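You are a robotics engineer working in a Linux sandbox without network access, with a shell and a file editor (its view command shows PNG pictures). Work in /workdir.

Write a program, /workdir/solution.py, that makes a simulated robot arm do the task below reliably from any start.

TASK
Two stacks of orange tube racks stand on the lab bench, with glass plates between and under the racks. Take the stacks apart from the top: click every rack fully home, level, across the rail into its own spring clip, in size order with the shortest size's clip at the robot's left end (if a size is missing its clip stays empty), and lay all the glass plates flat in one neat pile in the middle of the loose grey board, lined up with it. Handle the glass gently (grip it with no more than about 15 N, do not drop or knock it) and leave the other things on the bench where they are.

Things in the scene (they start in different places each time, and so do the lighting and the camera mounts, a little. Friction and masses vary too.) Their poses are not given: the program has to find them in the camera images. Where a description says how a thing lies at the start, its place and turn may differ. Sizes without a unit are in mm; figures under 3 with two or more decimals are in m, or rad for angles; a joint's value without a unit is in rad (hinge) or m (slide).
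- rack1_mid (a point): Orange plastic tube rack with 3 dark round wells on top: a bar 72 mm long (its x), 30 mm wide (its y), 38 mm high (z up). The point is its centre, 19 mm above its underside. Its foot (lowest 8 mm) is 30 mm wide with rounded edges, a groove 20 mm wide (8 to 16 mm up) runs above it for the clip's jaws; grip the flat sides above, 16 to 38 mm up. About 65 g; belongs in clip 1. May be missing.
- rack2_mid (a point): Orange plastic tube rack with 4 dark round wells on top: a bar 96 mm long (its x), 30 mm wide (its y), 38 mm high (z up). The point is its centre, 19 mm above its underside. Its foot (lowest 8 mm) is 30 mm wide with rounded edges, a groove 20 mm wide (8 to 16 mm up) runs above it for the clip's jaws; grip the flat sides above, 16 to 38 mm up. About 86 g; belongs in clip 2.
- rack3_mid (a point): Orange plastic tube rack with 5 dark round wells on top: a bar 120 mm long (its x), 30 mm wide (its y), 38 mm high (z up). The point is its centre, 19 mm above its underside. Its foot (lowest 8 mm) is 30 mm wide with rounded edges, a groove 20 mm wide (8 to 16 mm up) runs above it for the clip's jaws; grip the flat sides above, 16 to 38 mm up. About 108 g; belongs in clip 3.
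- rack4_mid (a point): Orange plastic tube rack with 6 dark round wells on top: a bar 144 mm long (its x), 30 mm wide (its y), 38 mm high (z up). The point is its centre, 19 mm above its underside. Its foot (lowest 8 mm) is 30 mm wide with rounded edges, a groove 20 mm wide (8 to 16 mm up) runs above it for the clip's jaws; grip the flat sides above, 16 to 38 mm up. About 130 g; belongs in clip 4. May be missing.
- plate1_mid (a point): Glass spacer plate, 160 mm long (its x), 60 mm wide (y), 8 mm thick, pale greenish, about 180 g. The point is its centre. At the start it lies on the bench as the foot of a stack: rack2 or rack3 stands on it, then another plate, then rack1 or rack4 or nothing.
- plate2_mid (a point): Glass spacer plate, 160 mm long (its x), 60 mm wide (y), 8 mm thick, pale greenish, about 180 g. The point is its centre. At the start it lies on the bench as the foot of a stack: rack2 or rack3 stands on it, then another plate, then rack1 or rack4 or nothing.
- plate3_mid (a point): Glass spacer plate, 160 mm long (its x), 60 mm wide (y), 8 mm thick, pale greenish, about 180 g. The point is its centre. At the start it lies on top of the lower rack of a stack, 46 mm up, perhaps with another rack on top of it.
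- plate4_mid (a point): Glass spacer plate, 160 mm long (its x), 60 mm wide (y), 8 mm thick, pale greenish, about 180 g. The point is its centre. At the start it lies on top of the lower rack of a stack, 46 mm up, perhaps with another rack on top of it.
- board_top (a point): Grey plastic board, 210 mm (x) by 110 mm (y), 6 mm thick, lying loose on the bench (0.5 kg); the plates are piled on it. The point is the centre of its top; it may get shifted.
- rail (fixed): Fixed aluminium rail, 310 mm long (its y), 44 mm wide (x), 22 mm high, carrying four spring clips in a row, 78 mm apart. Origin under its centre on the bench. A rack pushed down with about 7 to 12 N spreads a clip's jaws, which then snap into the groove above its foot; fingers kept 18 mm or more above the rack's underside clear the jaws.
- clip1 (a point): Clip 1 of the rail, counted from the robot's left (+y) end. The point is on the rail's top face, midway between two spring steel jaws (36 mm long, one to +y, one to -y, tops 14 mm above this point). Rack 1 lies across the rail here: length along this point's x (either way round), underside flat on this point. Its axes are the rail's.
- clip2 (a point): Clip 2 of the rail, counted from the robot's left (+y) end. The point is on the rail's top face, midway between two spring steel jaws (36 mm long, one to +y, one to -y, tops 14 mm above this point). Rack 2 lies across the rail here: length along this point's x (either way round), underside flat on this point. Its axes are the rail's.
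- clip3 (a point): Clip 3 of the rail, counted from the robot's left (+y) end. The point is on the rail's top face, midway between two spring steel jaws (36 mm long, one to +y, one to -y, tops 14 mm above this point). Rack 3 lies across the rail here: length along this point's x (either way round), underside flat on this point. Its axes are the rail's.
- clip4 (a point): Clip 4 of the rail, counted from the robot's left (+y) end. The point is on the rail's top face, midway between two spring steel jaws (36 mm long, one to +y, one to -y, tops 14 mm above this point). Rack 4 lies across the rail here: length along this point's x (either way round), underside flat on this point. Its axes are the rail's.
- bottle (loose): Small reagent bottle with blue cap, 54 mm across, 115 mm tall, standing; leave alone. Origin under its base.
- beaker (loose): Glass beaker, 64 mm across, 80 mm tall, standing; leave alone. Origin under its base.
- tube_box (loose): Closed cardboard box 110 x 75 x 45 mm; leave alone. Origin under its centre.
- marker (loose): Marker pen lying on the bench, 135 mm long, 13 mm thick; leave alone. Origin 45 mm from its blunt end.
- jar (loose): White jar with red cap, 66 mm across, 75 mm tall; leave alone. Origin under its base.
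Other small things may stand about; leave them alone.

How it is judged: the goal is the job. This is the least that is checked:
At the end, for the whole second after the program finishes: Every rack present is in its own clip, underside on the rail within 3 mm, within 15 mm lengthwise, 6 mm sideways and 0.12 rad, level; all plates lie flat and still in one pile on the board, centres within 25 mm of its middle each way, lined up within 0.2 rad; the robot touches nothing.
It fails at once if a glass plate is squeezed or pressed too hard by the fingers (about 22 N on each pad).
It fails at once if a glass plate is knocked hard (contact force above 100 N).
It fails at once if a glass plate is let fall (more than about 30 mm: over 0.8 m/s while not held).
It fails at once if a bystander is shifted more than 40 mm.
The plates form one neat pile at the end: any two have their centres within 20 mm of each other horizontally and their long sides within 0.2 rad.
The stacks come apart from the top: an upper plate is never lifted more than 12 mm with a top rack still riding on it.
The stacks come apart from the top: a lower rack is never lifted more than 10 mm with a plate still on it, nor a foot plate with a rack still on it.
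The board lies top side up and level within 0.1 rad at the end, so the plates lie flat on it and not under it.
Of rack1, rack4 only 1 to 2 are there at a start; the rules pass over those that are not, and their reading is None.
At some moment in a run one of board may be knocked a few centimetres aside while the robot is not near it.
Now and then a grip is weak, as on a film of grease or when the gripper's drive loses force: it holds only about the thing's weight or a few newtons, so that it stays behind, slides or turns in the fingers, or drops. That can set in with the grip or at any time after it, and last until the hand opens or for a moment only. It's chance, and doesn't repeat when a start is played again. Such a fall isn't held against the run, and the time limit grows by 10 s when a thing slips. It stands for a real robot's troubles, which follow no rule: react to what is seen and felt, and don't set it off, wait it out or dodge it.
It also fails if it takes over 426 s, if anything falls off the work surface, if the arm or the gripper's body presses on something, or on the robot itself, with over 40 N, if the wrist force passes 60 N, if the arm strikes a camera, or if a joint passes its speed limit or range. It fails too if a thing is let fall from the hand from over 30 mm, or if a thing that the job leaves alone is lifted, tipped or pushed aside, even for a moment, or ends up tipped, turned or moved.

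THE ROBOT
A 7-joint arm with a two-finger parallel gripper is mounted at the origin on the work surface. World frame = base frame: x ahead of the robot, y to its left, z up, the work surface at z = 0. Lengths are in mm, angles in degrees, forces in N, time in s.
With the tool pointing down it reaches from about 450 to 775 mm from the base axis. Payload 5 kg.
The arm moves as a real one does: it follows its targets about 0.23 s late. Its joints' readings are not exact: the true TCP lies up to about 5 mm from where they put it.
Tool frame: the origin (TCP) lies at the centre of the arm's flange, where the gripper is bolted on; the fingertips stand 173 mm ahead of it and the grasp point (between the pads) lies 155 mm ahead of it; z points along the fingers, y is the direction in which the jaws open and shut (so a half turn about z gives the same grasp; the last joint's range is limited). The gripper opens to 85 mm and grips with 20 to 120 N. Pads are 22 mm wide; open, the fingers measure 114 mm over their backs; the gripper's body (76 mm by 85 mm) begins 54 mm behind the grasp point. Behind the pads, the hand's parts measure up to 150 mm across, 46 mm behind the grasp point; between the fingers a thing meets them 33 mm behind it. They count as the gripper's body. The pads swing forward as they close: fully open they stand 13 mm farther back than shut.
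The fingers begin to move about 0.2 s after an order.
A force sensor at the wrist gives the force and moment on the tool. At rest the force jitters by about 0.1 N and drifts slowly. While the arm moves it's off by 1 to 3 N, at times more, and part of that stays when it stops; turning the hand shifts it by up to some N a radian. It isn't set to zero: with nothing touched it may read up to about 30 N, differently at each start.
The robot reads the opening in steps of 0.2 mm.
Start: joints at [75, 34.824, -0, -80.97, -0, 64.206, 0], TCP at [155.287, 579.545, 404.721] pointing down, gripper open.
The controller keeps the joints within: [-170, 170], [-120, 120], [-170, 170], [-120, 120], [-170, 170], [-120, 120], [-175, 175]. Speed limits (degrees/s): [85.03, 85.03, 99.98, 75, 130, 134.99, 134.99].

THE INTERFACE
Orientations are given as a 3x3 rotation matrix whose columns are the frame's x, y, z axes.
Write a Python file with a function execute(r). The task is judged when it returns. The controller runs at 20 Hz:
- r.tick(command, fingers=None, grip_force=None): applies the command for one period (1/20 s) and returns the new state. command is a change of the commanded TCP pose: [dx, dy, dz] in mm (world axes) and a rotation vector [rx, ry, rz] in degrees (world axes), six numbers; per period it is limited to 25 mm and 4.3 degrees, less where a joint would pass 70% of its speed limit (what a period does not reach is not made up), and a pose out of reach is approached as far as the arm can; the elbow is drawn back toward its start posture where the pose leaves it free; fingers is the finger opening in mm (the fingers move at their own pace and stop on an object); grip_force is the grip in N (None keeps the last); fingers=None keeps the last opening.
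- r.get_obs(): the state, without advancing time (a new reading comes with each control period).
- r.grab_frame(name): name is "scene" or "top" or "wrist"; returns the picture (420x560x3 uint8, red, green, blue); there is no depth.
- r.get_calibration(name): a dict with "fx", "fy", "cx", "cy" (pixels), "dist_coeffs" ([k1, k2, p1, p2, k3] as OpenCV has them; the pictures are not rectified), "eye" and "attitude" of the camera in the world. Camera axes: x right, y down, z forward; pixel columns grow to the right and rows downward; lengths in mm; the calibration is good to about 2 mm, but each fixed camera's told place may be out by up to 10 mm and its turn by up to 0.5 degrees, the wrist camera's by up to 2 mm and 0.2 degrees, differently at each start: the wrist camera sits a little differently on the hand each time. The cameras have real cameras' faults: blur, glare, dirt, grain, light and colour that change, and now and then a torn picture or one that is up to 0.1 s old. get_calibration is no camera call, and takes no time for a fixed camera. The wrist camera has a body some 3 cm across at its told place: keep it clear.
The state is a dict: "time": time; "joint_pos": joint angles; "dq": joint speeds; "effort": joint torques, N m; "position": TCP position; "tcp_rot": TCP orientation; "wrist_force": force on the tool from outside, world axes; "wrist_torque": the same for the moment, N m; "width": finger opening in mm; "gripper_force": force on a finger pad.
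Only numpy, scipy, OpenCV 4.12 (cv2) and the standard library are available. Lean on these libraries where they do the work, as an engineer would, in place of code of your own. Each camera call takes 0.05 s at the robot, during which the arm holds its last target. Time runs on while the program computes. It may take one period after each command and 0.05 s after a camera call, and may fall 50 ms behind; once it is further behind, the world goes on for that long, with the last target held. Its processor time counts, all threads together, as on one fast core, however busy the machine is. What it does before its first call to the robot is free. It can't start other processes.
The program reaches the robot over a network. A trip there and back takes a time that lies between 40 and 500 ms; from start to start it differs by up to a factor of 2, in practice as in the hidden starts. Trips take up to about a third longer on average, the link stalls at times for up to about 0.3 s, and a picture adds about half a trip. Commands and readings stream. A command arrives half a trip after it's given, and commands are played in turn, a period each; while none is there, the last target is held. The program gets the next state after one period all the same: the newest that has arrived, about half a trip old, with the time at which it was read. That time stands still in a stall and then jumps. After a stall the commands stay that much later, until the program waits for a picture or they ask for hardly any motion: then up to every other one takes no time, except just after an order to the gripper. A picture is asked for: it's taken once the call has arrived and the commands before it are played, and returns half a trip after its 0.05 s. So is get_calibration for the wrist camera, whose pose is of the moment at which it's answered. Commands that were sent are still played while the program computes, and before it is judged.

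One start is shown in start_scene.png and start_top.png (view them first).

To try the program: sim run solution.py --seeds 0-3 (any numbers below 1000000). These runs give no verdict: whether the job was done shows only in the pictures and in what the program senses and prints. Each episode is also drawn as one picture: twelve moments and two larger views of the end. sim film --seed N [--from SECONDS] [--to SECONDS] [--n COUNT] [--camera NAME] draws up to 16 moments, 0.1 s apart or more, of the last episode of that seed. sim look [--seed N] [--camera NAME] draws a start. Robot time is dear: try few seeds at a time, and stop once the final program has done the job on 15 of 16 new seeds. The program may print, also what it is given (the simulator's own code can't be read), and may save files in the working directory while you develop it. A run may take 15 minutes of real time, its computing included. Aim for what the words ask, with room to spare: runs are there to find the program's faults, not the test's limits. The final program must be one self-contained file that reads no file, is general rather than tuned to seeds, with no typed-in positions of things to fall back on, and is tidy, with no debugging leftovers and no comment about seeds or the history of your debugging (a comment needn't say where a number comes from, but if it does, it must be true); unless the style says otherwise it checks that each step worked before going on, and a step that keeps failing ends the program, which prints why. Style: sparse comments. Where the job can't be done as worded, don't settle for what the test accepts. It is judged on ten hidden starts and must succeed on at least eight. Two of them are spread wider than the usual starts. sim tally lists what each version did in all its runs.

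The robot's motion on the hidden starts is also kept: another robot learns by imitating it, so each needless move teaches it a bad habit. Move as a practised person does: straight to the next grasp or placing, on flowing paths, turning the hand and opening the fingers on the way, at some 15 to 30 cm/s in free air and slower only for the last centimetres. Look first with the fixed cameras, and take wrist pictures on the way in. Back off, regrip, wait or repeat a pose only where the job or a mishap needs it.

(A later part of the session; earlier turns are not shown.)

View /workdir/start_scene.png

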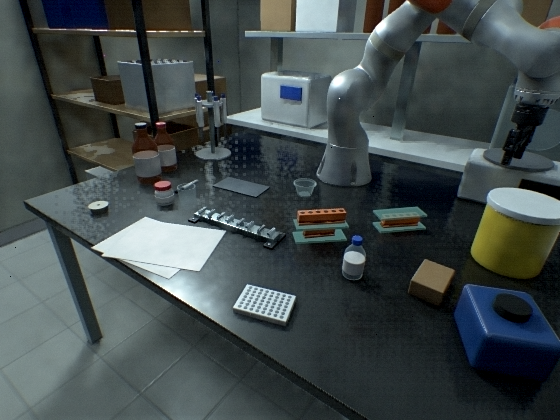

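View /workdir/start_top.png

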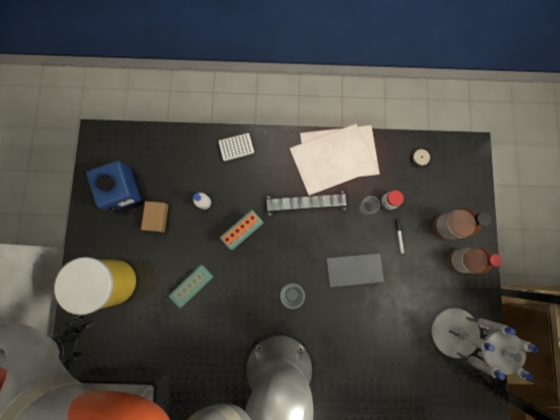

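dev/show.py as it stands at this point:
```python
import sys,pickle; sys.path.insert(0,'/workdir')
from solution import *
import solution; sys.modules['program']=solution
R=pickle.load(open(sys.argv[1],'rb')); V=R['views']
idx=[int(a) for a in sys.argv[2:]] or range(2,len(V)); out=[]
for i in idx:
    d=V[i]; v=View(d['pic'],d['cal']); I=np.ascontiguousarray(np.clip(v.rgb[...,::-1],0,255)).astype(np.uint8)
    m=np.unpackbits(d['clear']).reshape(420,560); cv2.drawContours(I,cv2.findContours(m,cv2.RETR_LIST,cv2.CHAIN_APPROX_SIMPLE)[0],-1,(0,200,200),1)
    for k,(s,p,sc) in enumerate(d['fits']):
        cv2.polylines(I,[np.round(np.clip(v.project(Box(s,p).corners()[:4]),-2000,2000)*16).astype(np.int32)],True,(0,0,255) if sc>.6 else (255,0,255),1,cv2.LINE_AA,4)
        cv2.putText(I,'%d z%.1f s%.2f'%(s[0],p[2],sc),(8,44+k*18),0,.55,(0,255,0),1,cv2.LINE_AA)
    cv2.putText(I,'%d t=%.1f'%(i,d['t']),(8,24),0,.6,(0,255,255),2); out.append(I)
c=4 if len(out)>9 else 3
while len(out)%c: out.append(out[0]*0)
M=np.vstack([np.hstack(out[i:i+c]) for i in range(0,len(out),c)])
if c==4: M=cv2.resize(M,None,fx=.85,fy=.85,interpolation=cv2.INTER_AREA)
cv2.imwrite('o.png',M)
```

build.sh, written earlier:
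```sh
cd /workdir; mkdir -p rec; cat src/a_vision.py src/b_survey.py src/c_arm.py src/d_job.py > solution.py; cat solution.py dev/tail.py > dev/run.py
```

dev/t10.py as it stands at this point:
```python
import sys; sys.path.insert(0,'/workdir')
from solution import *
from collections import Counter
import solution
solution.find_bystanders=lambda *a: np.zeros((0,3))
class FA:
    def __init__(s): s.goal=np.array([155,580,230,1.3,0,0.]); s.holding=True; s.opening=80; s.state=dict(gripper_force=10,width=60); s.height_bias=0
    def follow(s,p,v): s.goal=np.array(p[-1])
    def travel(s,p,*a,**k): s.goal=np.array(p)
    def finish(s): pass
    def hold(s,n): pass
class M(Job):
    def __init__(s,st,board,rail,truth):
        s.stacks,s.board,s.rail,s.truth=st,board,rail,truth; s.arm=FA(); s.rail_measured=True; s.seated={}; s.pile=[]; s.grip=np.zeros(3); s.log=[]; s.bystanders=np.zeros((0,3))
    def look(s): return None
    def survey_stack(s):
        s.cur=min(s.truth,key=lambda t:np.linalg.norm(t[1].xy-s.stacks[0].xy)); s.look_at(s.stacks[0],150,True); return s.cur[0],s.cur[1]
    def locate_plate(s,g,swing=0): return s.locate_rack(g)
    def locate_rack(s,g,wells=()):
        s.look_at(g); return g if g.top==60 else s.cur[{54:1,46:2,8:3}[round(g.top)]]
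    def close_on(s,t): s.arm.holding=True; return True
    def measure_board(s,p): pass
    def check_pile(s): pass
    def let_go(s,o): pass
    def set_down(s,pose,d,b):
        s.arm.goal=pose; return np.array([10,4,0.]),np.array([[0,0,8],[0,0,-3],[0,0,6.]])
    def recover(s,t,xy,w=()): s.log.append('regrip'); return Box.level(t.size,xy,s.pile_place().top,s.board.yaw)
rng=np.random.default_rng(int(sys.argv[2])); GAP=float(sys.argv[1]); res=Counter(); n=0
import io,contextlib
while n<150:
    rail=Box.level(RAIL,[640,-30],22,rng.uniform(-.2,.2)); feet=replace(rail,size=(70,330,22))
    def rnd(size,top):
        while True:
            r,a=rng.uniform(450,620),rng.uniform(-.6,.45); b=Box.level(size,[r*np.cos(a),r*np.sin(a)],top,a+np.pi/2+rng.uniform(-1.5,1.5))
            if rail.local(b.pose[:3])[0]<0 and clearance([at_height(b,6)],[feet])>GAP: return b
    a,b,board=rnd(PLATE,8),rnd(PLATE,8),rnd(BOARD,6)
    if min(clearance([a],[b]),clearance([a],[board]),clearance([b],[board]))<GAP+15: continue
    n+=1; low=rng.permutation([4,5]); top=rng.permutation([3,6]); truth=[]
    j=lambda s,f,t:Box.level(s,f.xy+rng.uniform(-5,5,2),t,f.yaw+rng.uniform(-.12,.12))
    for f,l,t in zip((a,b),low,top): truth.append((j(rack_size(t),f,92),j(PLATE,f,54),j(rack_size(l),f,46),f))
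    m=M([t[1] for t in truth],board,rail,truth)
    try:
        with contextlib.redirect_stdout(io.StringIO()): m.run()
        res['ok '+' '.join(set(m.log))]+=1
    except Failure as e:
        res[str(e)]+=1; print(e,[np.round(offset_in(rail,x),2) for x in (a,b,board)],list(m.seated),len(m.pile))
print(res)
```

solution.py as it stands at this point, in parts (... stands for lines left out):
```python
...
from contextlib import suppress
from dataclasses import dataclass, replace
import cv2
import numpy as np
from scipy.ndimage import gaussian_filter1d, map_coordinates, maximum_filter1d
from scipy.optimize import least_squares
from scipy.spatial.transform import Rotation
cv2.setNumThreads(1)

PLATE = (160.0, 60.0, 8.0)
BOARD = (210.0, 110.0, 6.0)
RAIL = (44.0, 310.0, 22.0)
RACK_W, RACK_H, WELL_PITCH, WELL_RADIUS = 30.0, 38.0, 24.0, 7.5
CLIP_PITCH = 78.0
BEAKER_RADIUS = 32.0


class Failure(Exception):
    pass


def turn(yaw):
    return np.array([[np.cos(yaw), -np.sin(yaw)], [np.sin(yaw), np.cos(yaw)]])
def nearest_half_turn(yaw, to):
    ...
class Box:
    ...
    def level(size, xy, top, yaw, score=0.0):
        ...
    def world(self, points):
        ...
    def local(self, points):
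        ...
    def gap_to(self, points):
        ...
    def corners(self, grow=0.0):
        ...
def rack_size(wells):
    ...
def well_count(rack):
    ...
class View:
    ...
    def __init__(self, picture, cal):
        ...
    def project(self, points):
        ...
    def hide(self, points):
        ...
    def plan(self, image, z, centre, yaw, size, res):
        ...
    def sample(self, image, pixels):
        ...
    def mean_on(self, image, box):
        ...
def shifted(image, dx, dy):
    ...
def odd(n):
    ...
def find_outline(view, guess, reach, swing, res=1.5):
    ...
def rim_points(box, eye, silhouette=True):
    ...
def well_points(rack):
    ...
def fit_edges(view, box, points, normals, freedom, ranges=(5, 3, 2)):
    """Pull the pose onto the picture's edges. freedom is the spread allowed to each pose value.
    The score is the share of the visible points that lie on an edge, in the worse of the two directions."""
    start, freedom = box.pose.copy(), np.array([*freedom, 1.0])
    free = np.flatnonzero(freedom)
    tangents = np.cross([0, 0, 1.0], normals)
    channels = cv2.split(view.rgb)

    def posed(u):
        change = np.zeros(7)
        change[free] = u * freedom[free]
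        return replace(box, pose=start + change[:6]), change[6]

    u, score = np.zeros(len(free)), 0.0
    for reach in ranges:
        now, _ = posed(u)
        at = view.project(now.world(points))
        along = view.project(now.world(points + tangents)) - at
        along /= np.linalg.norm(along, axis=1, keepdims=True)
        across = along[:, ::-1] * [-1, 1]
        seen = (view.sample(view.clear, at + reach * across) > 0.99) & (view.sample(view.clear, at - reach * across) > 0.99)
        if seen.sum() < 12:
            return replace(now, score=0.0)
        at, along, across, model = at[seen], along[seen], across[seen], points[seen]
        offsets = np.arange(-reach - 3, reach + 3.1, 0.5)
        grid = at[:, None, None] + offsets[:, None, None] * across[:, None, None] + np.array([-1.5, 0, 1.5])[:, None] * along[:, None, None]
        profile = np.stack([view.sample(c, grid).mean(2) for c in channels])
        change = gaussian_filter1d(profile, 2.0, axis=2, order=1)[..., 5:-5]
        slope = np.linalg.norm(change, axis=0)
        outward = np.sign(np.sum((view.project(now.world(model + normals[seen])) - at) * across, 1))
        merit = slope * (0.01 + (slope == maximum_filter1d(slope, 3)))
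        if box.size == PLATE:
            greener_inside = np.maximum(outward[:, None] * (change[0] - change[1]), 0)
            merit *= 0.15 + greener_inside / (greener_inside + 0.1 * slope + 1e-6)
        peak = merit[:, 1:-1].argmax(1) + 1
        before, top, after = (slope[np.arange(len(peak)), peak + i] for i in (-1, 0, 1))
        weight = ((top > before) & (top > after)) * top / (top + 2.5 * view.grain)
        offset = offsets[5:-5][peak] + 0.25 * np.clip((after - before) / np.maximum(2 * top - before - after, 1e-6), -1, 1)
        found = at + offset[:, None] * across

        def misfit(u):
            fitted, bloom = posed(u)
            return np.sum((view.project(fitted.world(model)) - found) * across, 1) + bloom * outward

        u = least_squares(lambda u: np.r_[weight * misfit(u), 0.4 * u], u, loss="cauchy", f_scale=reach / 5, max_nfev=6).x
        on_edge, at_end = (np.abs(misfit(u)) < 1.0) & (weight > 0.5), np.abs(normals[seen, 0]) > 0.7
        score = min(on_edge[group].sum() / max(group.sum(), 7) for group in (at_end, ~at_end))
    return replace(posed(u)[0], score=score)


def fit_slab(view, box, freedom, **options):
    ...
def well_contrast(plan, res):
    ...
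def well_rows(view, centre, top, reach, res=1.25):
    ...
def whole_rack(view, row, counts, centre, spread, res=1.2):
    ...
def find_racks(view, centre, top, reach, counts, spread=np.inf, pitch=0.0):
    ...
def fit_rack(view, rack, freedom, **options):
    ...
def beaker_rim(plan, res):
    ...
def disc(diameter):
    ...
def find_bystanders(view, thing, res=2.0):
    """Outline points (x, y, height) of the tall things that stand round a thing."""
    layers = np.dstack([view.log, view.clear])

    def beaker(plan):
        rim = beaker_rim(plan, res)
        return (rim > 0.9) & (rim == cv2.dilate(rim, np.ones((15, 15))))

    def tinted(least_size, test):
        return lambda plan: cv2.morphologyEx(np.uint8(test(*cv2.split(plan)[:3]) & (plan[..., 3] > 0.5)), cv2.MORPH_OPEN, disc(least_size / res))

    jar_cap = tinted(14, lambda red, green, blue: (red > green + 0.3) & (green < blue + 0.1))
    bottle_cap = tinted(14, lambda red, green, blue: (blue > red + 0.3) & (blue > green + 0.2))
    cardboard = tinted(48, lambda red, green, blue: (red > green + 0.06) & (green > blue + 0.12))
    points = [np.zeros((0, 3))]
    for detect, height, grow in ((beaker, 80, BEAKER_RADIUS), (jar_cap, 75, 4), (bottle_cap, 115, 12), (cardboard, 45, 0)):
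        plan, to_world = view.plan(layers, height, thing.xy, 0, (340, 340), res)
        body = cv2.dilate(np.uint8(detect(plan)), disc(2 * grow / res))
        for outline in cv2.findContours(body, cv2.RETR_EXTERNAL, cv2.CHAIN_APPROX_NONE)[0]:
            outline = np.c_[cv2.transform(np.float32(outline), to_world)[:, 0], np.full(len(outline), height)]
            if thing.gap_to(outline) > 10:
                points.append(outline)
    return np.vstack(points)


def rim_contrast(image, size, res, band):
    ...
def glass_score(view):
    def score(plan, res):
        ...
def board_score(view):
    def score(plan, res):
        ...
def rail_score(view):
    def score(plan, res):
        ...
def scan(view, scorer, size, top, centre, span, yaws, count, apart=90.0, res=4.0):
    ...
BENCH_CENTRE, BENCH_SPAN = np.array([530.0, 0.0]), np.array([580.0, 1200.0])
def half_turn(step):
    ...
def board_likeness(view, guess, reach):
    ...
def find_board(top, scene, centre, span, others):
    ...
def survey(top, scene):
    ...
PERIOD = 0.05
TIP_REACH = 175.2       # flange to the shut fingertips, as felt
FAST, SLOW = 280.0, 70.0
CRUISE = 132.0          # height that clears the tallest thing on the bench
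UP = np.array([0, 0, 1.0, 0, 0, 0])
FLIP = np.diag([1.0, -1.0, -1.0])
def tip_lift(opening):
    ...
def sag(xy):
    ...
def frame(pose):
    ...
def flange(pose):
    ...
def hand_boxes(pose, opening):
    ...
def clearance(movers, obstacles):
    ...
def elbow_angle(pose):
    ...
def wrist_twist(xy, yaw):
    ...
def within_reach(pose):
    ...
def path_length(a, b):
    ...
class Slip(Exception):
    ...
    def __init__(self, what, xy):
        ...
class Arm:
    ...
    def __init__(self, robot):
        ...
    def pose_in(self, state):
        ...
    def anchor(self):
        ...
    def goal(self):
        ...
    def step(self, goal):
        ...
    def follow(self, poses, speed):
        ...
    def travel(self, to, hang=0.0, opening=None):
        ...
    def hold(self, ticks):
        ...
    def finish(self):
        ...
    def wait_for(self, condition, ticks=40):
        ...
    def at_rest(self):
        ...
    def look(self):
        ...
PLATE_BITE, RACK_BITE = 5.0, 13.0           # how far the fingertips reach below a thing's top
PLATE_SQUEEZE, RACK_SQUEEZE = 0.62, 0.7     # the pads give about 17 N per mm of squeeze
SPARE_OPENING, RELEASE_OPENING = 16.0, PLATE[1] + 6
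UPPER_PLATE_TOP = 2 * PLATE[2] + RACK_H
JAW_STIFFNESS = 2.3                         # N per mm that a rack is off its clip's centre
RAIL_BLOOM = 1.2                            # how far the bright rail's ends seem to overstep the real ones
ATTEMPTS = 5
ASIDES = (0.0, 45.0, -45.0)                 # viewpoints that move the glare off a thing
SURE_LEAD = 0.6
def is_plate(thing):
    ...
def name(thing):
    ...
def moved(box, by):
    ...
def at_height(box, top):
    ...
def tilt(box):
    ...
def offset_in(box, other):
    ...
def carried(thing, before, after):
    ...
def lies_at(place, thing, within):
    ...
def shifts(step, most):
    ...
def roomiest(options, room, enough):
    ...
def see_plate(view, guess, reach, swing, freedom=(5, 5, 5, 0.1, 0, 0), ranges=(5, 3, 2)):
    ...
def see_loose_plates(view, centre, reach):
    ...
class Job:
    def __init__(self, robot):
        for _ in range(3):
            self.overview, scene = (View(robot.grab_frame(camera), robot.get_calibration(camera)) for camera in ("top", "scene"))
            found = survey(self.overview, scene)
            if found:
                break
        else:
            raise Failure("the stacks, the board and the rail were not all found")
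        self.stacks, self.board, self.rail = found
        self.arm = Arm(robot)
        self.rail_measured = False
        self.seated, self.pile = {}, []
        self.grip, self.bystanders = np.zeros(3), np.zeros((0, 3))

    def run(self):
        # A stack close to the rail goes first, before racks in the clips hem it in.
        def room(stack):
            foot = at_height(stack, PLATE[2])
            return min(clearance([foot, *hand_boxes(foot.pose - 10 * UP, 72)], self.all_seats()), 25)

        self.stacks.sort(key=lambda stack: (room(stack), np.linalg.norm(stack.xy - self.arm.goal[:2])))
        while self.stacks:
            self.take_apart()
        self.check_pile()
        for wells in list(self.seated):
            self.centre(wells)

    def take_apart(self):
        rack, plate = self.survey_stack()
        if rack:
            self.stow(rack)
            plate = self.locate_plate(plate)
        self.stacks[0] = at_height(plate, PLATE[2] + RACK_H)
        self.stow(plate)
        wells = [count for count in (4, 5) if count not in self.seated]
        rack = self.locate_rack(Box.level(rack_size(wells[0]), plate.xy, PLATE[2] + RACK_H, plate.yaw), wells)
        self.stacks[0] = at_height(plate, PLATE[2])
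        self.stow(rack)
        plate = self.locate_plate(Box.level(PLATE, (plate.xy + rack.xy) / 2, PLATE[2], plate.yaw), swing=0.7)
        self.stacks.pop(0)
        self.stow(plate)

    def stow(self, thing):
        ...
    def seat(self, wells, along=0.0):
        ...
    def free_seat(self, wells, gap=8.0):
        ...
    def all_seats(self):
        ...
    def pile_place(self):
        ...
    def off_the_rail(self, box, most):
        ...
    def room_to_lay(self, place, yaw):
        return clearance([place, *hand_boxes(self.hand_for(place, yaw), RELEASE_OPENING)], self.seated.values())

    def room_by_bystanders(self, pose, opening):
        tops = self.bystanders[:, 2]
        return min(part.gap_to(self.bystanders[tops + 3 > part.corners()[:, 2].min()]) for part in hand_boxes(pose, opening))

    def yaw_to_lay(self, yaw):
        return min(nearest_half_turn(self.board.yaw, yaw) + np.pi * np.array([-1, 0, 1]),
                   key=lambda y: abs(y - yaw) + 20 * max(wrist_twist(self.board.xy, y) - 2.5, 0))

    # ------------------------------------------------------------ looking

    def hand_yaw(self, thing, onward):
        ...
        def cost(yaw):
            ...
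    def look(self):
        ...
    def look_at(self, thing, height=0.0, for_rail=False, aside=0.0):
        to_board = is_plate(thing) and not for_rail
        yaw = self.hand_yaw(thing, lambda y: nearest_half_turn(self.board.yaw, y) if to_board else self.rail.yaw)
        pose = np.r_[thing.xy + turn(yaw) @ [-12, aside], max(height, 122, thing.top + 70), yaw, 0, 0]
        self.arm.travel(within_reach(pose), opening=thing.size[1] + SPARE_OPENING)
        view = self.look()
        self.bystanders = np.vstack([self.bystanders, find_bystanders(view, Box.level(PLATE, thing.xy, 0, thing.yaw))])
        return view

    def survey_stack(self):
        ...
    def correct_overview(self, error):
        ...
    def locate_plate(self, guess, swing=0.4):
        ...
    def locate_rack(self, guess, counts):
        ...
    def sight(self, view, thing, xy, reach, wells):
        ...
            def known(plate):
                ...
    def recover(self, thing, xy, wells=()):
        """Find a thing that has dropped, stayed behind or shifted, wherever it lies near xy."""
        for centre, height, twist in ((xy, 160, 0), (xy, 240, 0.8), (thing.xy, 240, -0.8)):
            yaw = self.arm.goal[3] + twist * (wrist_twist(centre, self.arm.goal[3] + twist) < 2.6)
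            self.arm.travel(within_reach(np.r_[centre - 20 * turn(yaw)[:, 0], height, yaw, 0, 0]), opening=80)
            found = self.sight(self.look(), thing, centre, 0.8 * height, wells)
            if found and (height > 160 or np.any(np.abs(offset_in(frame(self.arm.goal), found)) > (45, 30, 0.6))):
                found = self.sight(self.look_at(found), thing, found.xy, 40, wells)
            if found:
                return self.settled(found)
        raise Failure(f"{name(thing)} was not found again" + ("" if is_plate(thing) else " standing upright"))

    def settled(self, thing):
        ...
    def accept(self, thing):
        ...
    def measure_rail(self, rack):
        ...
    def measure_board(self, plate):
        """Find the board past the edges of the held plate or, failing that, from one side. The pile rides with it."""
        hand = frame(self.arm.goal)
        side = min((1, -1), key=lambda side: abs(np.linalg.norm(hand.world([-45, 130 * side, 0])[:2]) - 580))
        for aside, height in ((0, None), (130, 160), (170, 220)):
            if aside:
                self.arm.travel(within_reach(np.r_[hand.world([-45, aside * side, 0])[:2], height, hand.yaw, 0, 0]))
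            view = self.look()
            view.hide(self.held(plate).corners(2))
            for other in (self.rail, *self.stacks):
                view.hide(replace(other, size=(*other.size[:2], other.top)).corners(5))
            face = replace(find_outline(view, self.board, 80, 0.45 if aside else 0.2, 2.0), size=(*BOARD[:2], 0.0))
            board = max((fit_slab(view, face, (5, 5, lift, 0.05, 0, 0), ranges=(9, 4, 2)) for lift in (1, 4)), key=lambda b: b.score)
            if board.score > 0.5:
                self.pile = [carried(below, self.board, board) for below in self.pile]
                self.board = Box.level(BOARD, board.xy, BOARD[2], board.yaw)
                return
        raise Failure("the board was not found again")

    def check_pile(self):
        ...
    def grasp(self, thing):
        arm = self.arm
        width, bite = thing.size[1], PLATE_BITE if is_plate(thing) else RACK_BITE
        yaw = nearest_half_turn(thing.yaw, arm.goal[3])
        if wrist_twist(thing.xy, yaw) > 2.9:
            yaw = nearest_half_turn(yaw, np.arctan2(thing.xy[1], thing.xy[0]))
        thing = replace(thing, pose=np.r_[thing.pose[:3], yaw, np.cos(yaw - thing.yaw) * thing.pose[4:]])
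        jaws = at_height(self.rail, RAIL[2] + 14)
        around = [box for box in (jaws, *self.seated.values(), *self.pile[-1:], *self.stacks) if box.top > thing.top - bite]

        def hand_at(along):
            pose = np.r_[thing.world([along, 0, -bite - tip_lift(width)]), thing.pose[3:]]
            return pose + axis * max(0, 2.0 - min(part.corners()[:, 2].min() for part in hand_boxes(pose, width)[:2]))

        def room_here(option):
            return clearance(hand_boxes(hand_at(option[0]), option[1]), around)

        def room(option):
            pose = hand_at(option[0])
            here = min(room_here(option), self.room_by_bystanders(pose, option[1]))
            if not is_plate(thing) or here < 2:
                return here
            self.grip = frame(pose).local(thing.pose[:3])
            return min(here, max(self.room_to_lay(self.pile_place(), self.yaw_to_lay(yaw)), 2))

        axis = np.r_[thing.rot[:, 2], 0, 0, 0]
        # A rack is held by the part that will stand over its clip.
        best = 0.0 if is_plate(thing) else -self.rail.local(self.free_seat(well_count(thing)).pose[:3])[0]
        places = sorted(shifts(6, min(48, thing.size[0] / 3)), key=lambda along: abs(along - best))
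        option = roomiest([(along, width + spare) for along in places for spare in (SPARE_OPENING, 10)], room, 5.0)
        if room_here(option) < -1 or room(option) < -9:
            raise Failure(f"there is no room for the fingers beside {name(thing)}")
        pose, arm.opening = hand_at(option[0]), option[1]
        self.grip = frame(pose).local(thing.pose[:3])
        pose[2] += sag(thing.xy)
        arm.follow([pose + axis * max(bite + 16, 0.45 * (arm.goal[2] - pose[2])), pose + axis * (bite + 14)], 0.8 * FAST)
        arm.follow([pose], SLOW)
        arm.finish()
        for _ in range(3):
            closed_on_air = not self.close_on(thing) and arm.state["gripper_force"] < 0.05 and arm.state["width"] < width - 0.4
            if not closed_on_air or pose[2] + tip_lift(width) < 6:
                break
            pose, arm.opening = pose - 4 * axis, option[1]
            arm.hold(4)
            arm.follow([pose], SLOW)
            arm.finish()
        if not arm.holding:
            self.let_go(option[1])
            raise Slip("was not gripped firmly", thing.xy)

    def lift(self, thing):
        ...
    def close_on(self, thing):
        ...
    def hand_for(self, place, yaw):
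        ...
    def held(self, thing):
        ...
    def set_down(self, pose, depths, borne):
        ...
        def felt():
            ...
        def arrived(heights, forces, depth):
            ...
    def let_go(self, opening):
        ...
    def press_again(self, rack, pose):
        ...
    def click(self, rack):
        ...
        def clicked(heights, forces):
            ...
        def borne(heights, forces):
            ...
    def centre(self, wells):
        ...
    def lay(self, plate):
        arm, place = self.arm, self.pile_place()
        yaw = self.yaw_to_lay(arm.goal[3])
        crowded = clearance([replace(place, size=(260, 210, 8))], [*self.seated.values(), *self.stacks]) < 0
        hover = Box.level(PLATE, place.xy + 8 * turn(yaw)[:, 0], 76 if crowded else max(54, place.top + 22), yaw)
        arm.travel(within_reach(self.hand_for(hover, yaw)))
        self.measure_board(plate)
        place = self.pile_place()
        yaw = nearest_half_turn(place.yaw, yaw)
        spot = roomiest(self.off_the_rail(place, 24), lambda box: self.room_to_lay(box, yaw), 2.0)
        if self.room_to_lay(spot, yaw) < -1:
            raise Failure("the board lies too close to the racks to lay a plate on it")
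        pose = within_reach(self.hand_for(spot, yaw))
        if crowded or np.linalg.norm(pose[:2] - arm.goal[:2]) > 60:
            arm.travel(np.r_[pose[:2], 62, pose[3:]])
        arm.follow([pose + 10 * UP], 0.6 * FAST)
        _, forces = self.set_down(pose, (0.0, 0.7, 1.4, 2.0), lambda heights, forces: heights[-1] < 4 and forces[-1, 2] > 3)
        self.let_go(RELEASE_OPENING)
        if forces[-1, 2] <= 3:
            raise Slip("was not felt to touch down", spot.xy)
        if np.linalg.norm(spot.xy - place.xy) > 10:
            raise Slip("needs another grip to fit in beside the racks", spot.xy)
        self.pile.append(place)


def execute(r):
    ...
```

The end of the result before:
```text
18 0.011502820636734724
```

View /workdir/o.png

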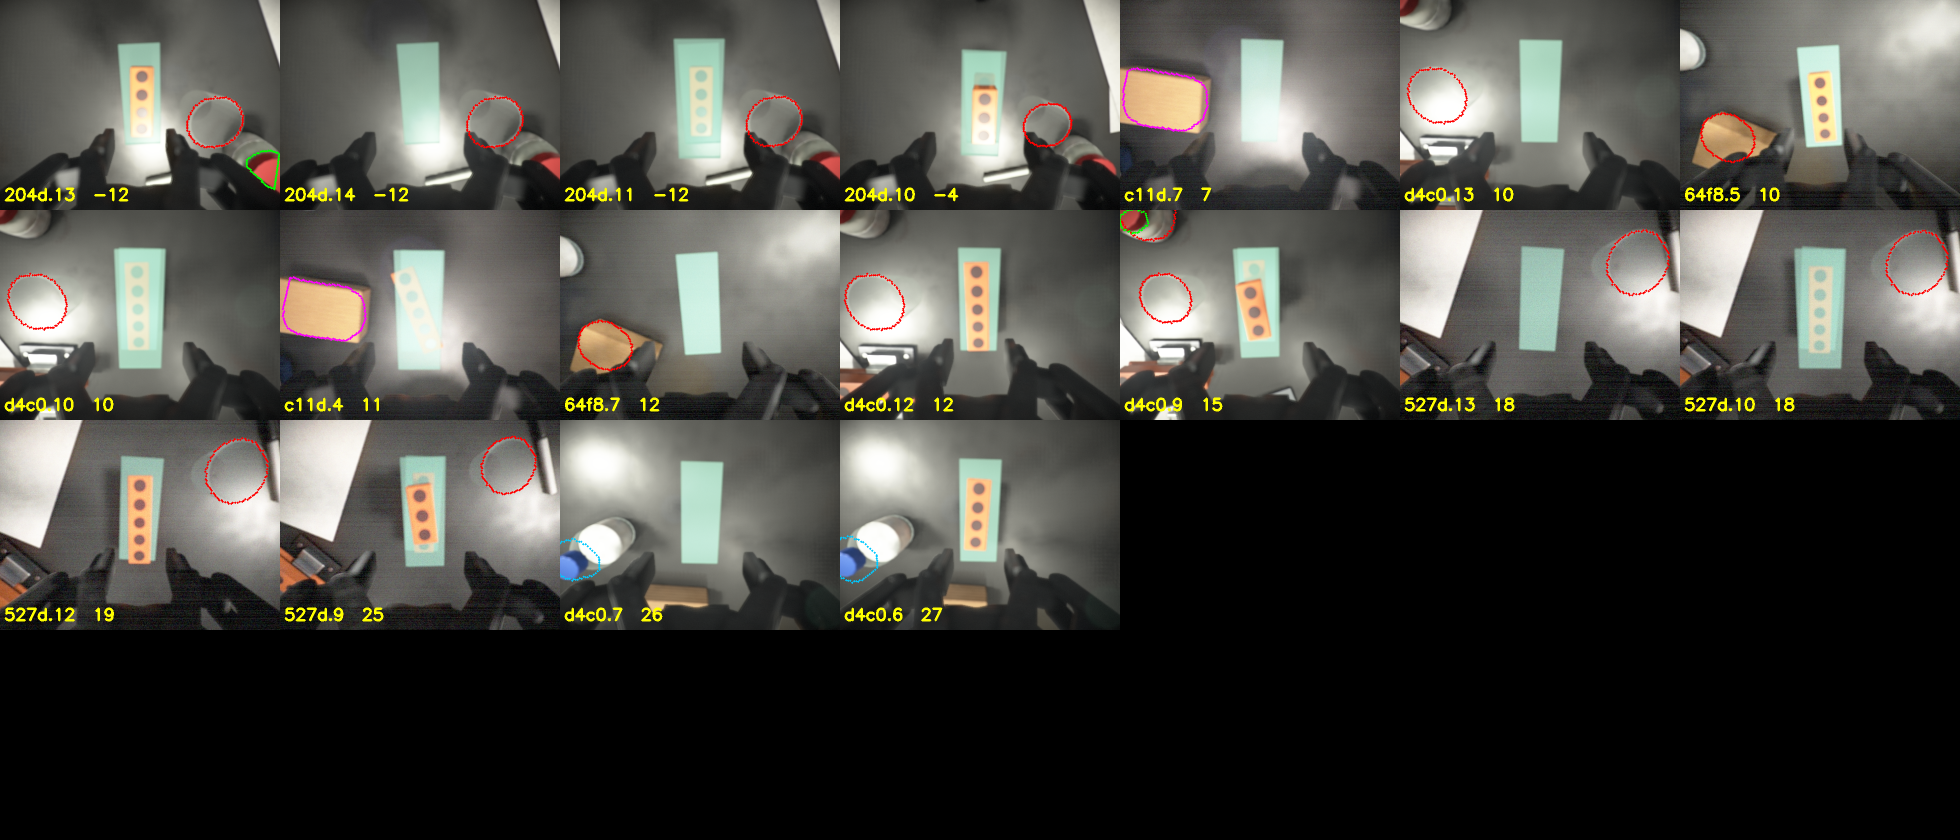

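```bash
cd /workdir && python - <<'E'
exec(open('dev/ed.py').read())
sub(B,"    points = [np.zeros((0, 3))]\n","    outlines = []\n")
sub(B,"""                points.append(outline)
    return np.vstack(points)""","""                outlines.append(outline)
    return outlines""")
sub(B,'"""Outline points (x, y, height) of the tall','"""Outlines (points as x, y, height) of the tall')
sub(D,"        self.seated, self.pile = {}, []\n        self.grip, self.bystanders = np.zeros(3), np.zeros((0, 3))\n","        self.seated, self.pile, self.bystanders = {}, [], []\n        self.grip = np.zeros(3)\n")
sub(D,"self.bystanders = np.vstack([self.bystanders, find_bystanders(view, Box.level(PLATE, thing.xy, 0, thing.yaw))])","self.bystanders += find_bystanders(view, Box.level(PLATE, thing.xy, 0, thing.yaw))")
between(D,"        tops = self.bystanders[:, 2]","    def yaw_to_lay(",'''        return min((part.gap_to(outline) for part in hand_boxes(pose, opening) for outline in self.bystanders
                    if part.corners()[:, 2].min() < outline[0, 2] + 3), default=np.inf)

''')
sub(D,"    def take_apart(self):\n","    def take_apart(self):\n        self.bystanders = []\n")
sub(D,"""            found = self.sight(self.look(), thing, centre, 0.8 * height, wells)
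""","""            view = self.look()
            found = self.sight(view, thing, centre, 0.8 * height, wells)
            self.bystanders = find_bystanders(view, found) if found else []
""")
sub(D,"""        self.check_pile()
""","""        self.check_pile()
        self.bystanders = []
""")
s=open('dev/t10.py').read().replace("; s.bystanders=np.zeros((0,3))","; s.bystanders=[]").replace("lambda *a: np.zeros((0,3))","lambda *a: []"); open('dev/t10.py','w').write(s)
E
sh dev/build.sh; sim run dev/run.py --seeds 243 | cut -c1-150 | grep -v sideways; cp pics/$(ls -t pics | head -1) o2.png
sed 's/best = 0.0 if is_plate(thing)/best = 48.0 * (-1) ** len(self.pile) if is_plate(thing)/' dev/run.py > dev/run_c.py;  sim run dev/run_c.py --seeds 240 | cut -c1-150 | grep -v sideways; python dev/show.py rec/$(ls -t rec | head -1); sim tally | tail -3
```

View /workdir/o.png

```text
seed 243: ran (81.09 s, 1.78 s of it while the program computed)
  peaks (forces smoothed over 0.04 s; joint_speed as a share of its limit): {'wrist_N': 26.36, 'joint_speed': 0.49}
  printed:
    rec/204df6bb.pkl
    6.9 grip a plate [436.61 357.94  54.     0.74   0.     0.  ] w 59.7 pad 10.5 dF [-1.87 -0.88  9.  ] bias 0.9
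       board 1.0
      12.6 set_down h 0.04 cmd -0.7 F 4.3 pad 11.4 jaws -0.2 -0.9 side 0.8
    18.4 grip rack 3 [440.77 364.09  46.     0.69   0.     0.  ] w 29.8 pad 12.2 dF [-2.51 -1.36  9.81] bias 0.9
      24.2 set_down h 0.28 cmd 0.2 F 5.1 pad 15.5 jaws 5.6 -2.7 side 1.4
    30.1 grip a plate [440.23 361.89   8.     0.72   0.     0.  ] w 59.7 pad 9.7 dF [-2.32 -1.58  8.57] bias 1.4
       board 1.0
    moved [-11.09  15.41   0.  ] looks 1
      35.5 set_down h 0.19 cmd 0.0 F 5.1 pad 11.4 jaws -0.5 -0.5 side 1.0
    bystander gap at centre 16.3
    40.8 grip rack 1 [ 530.84 -312.35   92.      1.49   -0.     -0.  ] w 29.8 pad 12.1 dF [-0.08  0.63  7.47] bias 3.2
      45.1 set_down h 0.38 cmd 0.2 F 5.3 pad 15.6 jaws 5.7 -3.3 side 4.6
    bystander gap at centre 3.0
    51.0 grip a plate [ 527.54 -309.39   54.      1.47    0.      0.  ] w 59.7 pad 10.4 dF [-1.71  1.1   7.73] bias 3.2
       board 1.0
      56.3 set_down h 0.04 cmd -0.7 F 5.5 pad 11.5 jaws -0.1 -0.5 side 0.7
    bystander gap at centre -3.1
    61.8 grip rack 2 [ 530.06 -310.29   46.      1.47   -0.     -0.  ] w 29.6 pad 14.9 dF [-1.11 -0.09  5.73] bias 3.2
         along [-24.    -0.    13.53]
      66.0 set_down h 0.38 cmd 0.2 F 6.1 pad 15.6 jaws 5.8 -2.9 side 2.2
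    bystander gap at centre -12.6
    72.2 grip a plate [ 528.6  -310.78    8.      1.52    0.      0.  ] w 59.7 pad 10.7 dF [-2.1   0.44  7.82] bias 2.6
         along [-36.     0.    10.22]
       board 1.0
      77.2 set_down h 0.16 cmd 0.0 F 5.5 pad 11.4 jaws -0.4 -0.8 side 0.5
    grabs 15 views 15
seed 243 drawn, picture: /workdir/pics/film_86_243.png
1 run
seed 240: ran (82.78 s, 1.98 s of it while the program computed)
  peaks (forces smoothed over 0.04 s; joint_speed as a share of its limit): {'wrist_N': 20.91, 'joint_speed': 0.56}
  printed:
    rec/94f88e8b.pkl
    6.7 grip rack 4 [455.31 303.46  92.     1.33  -0.    -0.  ] w 29.6 pad 15.2 dF [-2.61 -1.88  9.42] bias 0.3
      12.7 set_down h 0.48 cmd 0.2 F 5.2 pad 15.4 jaws 6.8 -2.3 side 1.7
    18.8 grip a plate [454.71 312.59  54.     1.54   0.     0.  ] w 59.7 pad 8.4 dF [-0.36 -0.46  7.56] bias 0.3
         along [-48.     0.    10.22]
       board 1.0
      23.2 set_down h 0.24 cmd 0.0 F 3.3 pad 11.3 jaws -0.3 -0.8 side 0.7
    28.0 grip rack 2 [459.79 310.31  46.     1.58   0.     0.  ] w 29.6 pad 14.7 dF [-1.99 -1.01  6.93] bias 0.3
      32.1 set_down h 0.71 cmd 0.2 F 5.5 pad 15.5 jaws 6.4 -2.8 side 3.1
    38.0 grip a plate [457.56 308.36   8.     1.57   0.     0.  ] w 59.7 pad 9.8 dF [-2.52 -1.13 13.45] bias 0.6
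         along [48.    0.   10.22]
       board 1.0
    moved [ 4.41 -6.73 -0.  ] looks 2
      45.9 set_down h 0.57 cmd 0.0 F 9.1 pad 11.4 jaws 0.7 0.7 side 0.9
    51.2 grip a plate [ 373.45 -257.17   54.      1.37    0.      0.  ] w 59.8 pad 5.2 dF [-1.23  0.13  9.71] bias 1.5
         along [-48.    -0.    10.22]
       board 1.0
      55.8 set_down h 0.51 cmd 0.0 F 5.2 pad 11.3 jaws 0.0 -0.6 side 0.6
    61.3 grip rack 3 [ 375.46 -253.46   46.      1.28   -0.     -0.  ] w 29.8 pad 12.5 dF [-1.8   0.7  15.12] bias 1.5
      65.4 set_down h 0.83 cmd 0.2 F 5.7 pad 15.5 jaws 5.9 -3.3 side 2.0
    71.1 grip a plate [ 374.41 -257.91    8.      1.34    0.      0.  ] w 59.7 pad 10.7 dF [-1.88  2.29 13.82] bias 1.4
         along [48.    0.   10.22]
       board 1.0
    moved [ 4.13 -6.62 -0.  ] looks 2
      79.0 set_down h 0.47 cmd 0.0 F 3.3 pad 11.2 jaws -0.7 -1.0 side 0.8
    grabs 18 views 17
seed 240 drawn, picture: /workdir/pics/film_87_240.png
1 run
version 29, dev/run.py: 1 runs, on seeds 243; peak wrist force 26 N, highest fall 0 mm, largest shift of a thing to be left alone 0 mm
version 30, dev/run_c.py: 1 runs, on seeds 240; peak wrist force 21 N, highest fall 0 mm, largest shift of a thing to be left alone 0 mm
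The program as it stands hasn't run.
```

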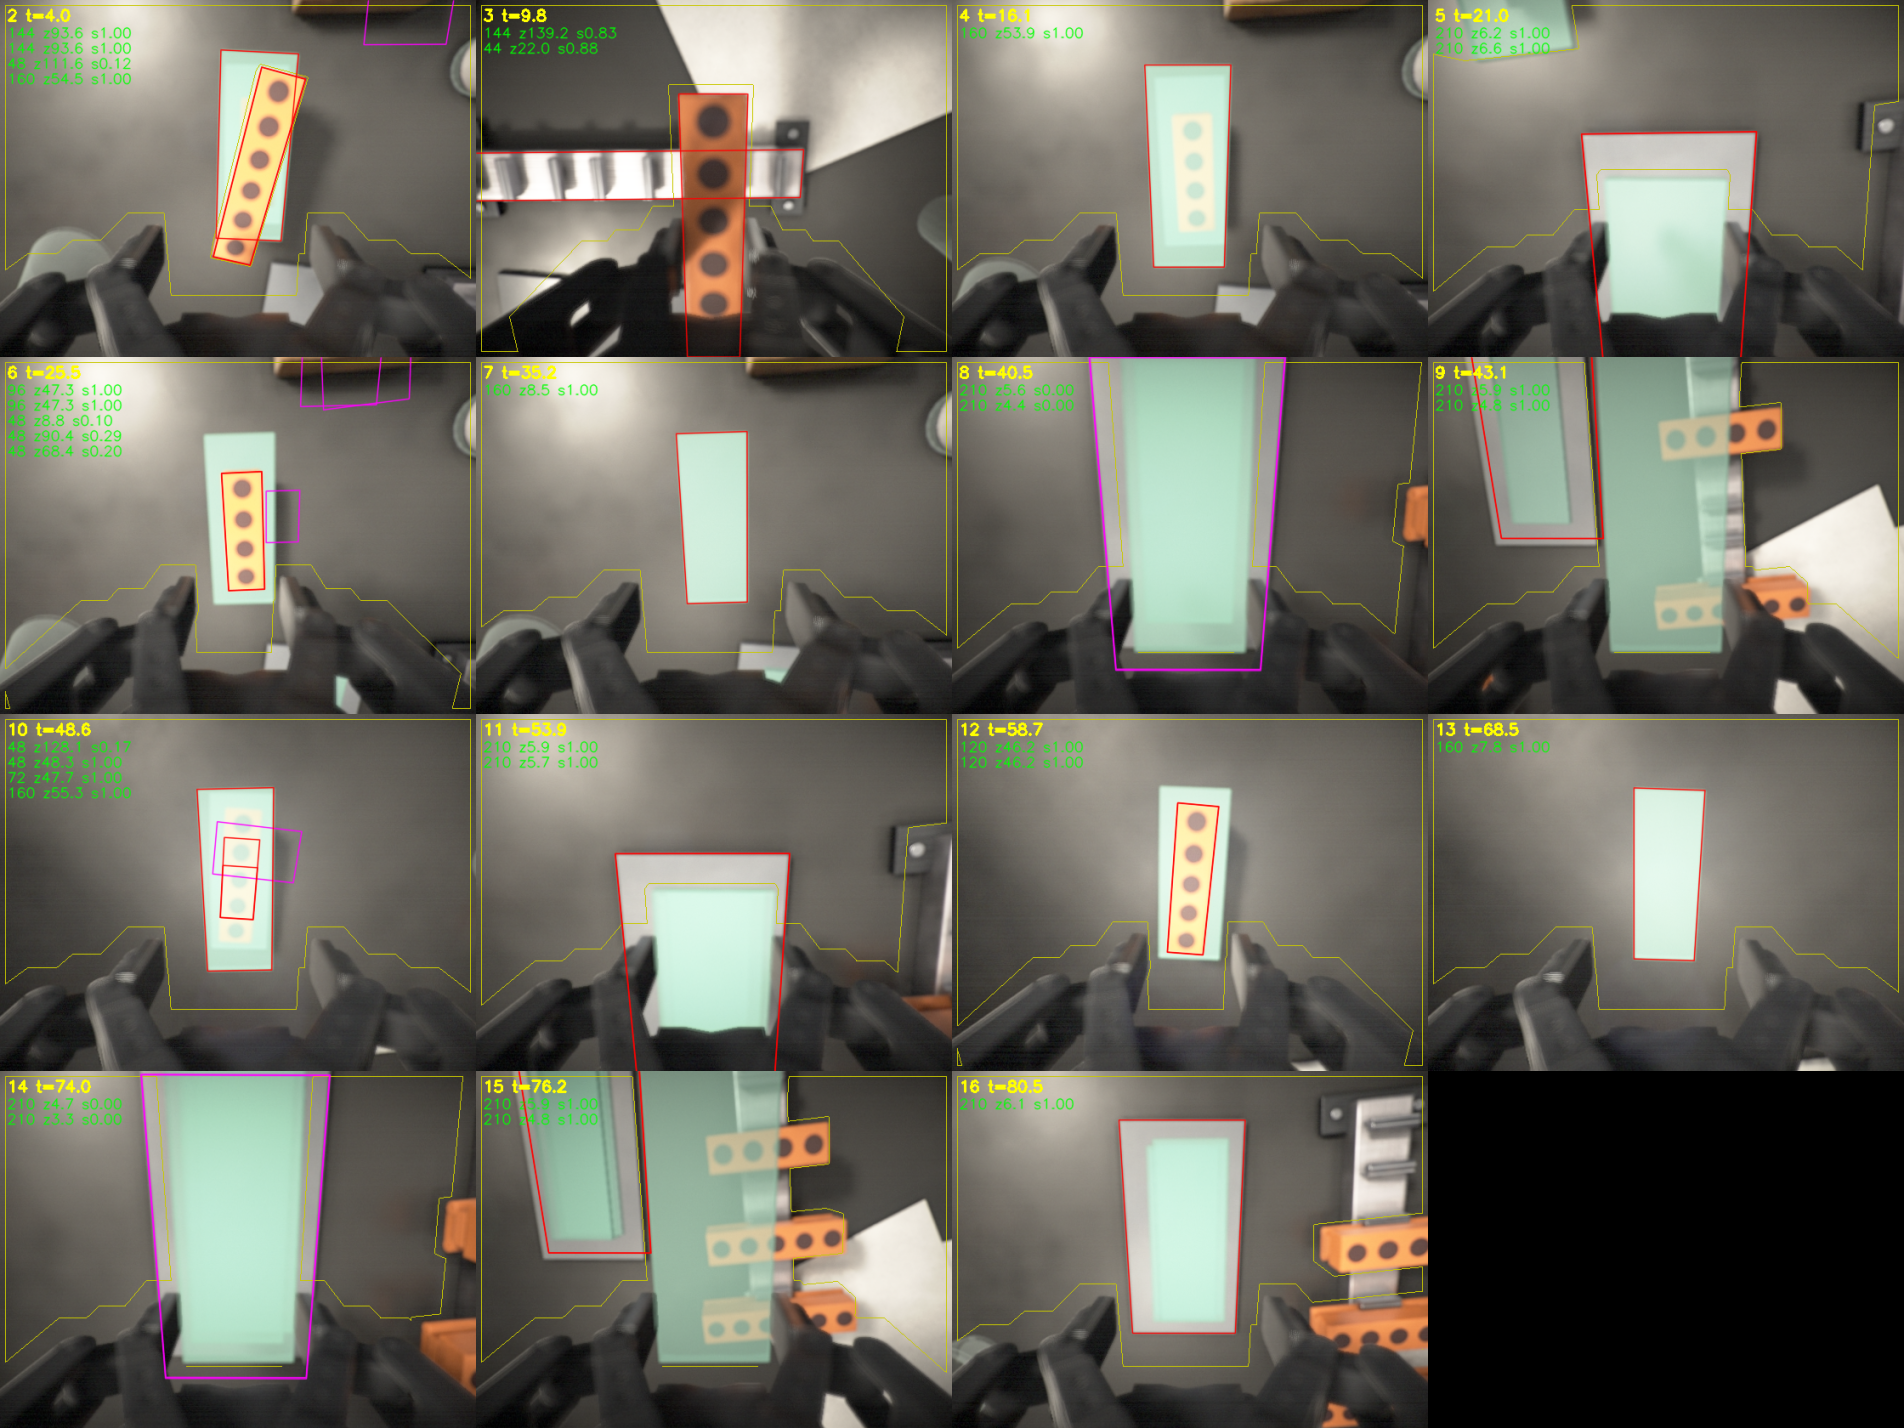

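```bash
cd /workdir && cat > dev/t14.py <<'E'
import sys,pickle; sys.path.insert(0,'/workdir')
import solution; sys.modules['program']=solution
from solution import *
np.set_printoptions(precision=2,suppress=True)
R=pickle.load(open('rec/94f88e8b.pkl','rb')); V=R['views']; true=Box.level(BOARD,V[5]['fits'][0][1][:2],6,V[5]['fits'][0][1][3])
ls=solution.least_squares
def L(*a,**k):
    r=ls(*a,**k); print('     u',r.x,len(r.fun)); return r
solution.least_squares=L
d=V[9]; v=View(d['pic'],d['cal']); v.clear=np.unpackbits(d['clear']).reshape(420,560).astype(np.float32)
g=replace(find_outline(v,true,80,.45,2.0),size=(210,110,0)); print(offset_in(true,g),g.score)
o=fit_slab(v,g,(5,5,1,.05,0,0),ranges=(9,4,2)); print('  ',offset_in(true,o),o.top,o.score)
E
python dev/t14.py
```

```text
[-4.  2.  0.] 0.6484821438789368
     u [ 0.45  0.13 -0.06 -0.13  0.11] 86
     u [ 0.63  0.31 -0.09 -0.1   1.16] 86
     u [ 1.93  1.47 -0.07 -0.02  7.94] 85
   [ 4.41 -6.73 -0.  ] 5.9344687045994355 1.0
```

```bash
cd /workdir && python - <<'E'
exec(open('dev/ed.py').read())
sub(A,"""    u, score = np.zeros(len(free)), 0.0
""","""    u, score = np.zeros(len(free)), 0.0
    limits = np.where(free == 6, MOST_BLOOM, np.inf)
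""")
sub(A,"""u, loss="cauchy", f_scale=reach / 5, max_nfev=6).x""","""u, bounds=(-limits, limits),
                          loss="cauchy", f_scale=reach / 5, max_nfev=6).x""")
sub(A,"BEAKER_RADIUS = 32.0\n","BEAKER_RADIUS = 32.0\nMOST_BLOOM = 2.5        # pixels by which a bright thing's edges may seem to overstep it\n")
sub(D,"""        hand = frame(self.arm.goal)
        side = min((1, -1), key=lambda side: abs(np.linalg.norm(hand.world([-45, 130 * side, 0])[:2]) - 580))
""","""        middle = Box.level(BOARD, self.board.xy, 0, self.arm.goal[3])
        side = min((1, -1), key=lambda side: abs(np.linalg.norm(middle.world([-25, 130 * side, 0])) - 580))
""")
sub(D,"np.r_[hand.world([-45, aside * side, 0])[:2], height, hand.yaw, 0, 0]","np.r_[middle.world([-25, aside * side, height]), middle.pose[3:]]")
sub(D,"((0, None), (130, 160), (170, 220))","((0, None), (140, 160), (180, 220))")
sub(D,"        hover = Box.level(PLATE, place.xy + 8 * turn(yaw)[:, 0], 76","        ahead = np.clip(8 + self.grip[0], 8, 30)\n        hover = Box.level(PLATE, place.xy + ahead * turn(yaw)[:, 0], 76")
E
cp solution.py dev/prev.py; sh dev/build.sh; python dev/t14.py; cat > dev/t17.py <<'E'
import sys,pickle,glob,os; sys.path.insert(0,'/workdir'); sys.path.insert(0,'/workdir/dev')
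import solution; sys.modules['program']=solution
import prev
from solution import *
from multiprocessing import Pool
V=[]
for f in sorted(glob.glob('rec/*.pkl'),key=os.path.getmtime)[-24:]:
  R=pickle.load(open(f,'rb')); V+=[(f[4:8],i,d,R['ticks'][d['n']-1][0]) for i,d in enumerate(R['views']) if i>1 and d['fits'] and d['fits'][-1][2]>.5]
def one(k):
    f,i,d,pose=V[k]; res=[]
    for M in (prev,solution):
        v=M.View(d['pic'],d['cal']); v.clear=np.unpackbits(d['clear']).reshape(420,560).astype(np.float32); t=M.Box(*d['fits'][-1]); g=M.moved(t,[4,-3])
        if t.size==PLATE: kind='plate'; o=M.see_plate(v,M.at_height(g,54 if t.top>30 else 8),35,.3)
        elif t.size[0]==44:
            kind='rail'; r=replace(M.find_outline(v,M.Box.level(RAIL,g.xy,22,t.yaw),30,.07),size=t.size); o=M.fit_edges(v,r,*M.rim_points(r,v.eye,False),(5,5,1,.05,0,0))
        elif t.size[0]==210:
            kind='board'; r=M.find_outline(v,M.Box.level(BOARD,g.xy,6,t.yaw),80,.2,2.0)
            if M is solution: r=replace(r,size=(210,110,0))
            o=max((M.fit_slab(v,r,(5,5,h,.05,0,0),ranges=(9,4,2)) for h in (1,4)),key=lambda b:b.score)
        else: kind='rack'; o=next(iter(M.find_racks(v,g.xy,46,70,(4,5),14)),None)
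        res.append(o)
    a,b=res
    if not a or not b: return kind,f,i,a and a.score,b and b.score,99*(bool(a)!=bool(b))
    return kind,f,i,a.score,b.score,np.abs(a.pose[:3]-b.pose[:3]).max()
with Pool() as p: R=p.map(one,range(len(V)))
for k in('plate','rail','board','rack'):
    X=[r for r in R if r[0]==k]; print(k,len(X),np.percentile([r[5] for r in X],[50,95]).round(2),[(r[1],r[2],r[3] and round(r[3],2),r[4] and round(r[4],2),round(r[5],1)) for r in X if r[5]>1 or (r[4] or 0)<.55])
E
python dev/t17.py | sed 's/np.float64//g'; python dev/t11.py | sed 's/np.float64//g;s/np.float32//g' | cut -c1-700
```

```text
[-4.  2.  0.] 0.6484821438789368
     u [ 0.4   0.1  -0.05 -0.13 -0.11] 86
     u [ 0.63  0.31 -0.09 -0.1   1.14] 86
     u [ 0.89  0.54 -0.08 -0.08  2.5 ] 85
   [-0.78 -2.1  -0.  ] 5.919339459647578 1.0
plate 133 [0. 0.] [('dc3e', 23, None, None, 0), ('0c7b', 15, None, None, 0), ('422b', 14, None, None, 0), ('829f', 15, None, (0.77), 99)]
rail 25 [0. 0.] []
board 109 [0.   1.21] [('dc3e', 7, (1.0), (1.0), (1.3)), ('64f8', 4, (1.0), (1.0), (9.2)), ('1421', 3, (1.0), (1.0), (1.3)), ('20dd', 14, (0.0), (0.11), (4.4)), ('2117', 9, (1.0), (1.0), (1.1)), ('94f8', 9, (1.0), (1.0), (5.1)), ('94f8', 15, (1.0), (1.0), (4.8))]
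rack 12 [0. 0.] []
glare 0 top 56 ok 45 none 0 lead pct [0.46 0.85 1.45 1.95 2.33] wrong []
glare 0 low 52 ok 52 none 0 lead pct [0.41 0.85 1.   1.21 1.36] wrong []
glare 1 top 336 ok 162 none 104 lead pct [0.05 0.24 0.64 0.9  1.31] wrong [('dc3e.2', 1, (0.74), (0.5)), ('0c7b.2', 1, (0.1), (0.48)), ('3312.2', 4, (0.29), (0.5)), ('ebe3.2', 5, (0.42), (0.5))]
glare 1 low 312 ok 166 none 133 lead pct [0.01 0.06 0.16 0.43 0.68] wrong [('64f8.5', 2, (0.32), (0.8)), ('20dd.6', 2, (0.08), (0.48)), ('faef.14', 3, (0.11), (0.66)), ('64f8.5', 3, (0.36), (0.56)), ('64f8.12', 3, (0.16), (0.62)), ('faef.14', 4, (0.11), (0.8)), ('64f8.5', 4, (0.33), (0.58)), ('829f.6', 4, (0.05), (0.58)), ('0ea4.22', 5, (0.0), (0.79)), ('829f.6', 5, (0.06), (0.6)), ('64f8.5', 6, (0.32), (0.67)), ('64f8.12', 6, (0.13), (0.67)), ('d4c0.6', 6, (0.29), (0.6))]
[('ebe3.2', 0, 'top', 'ok', (0.8262231526194828), (1.0)), ('990d.9', 0, 'top', 'ok', (1.349718265369217), (0.8333333333333334))]
```

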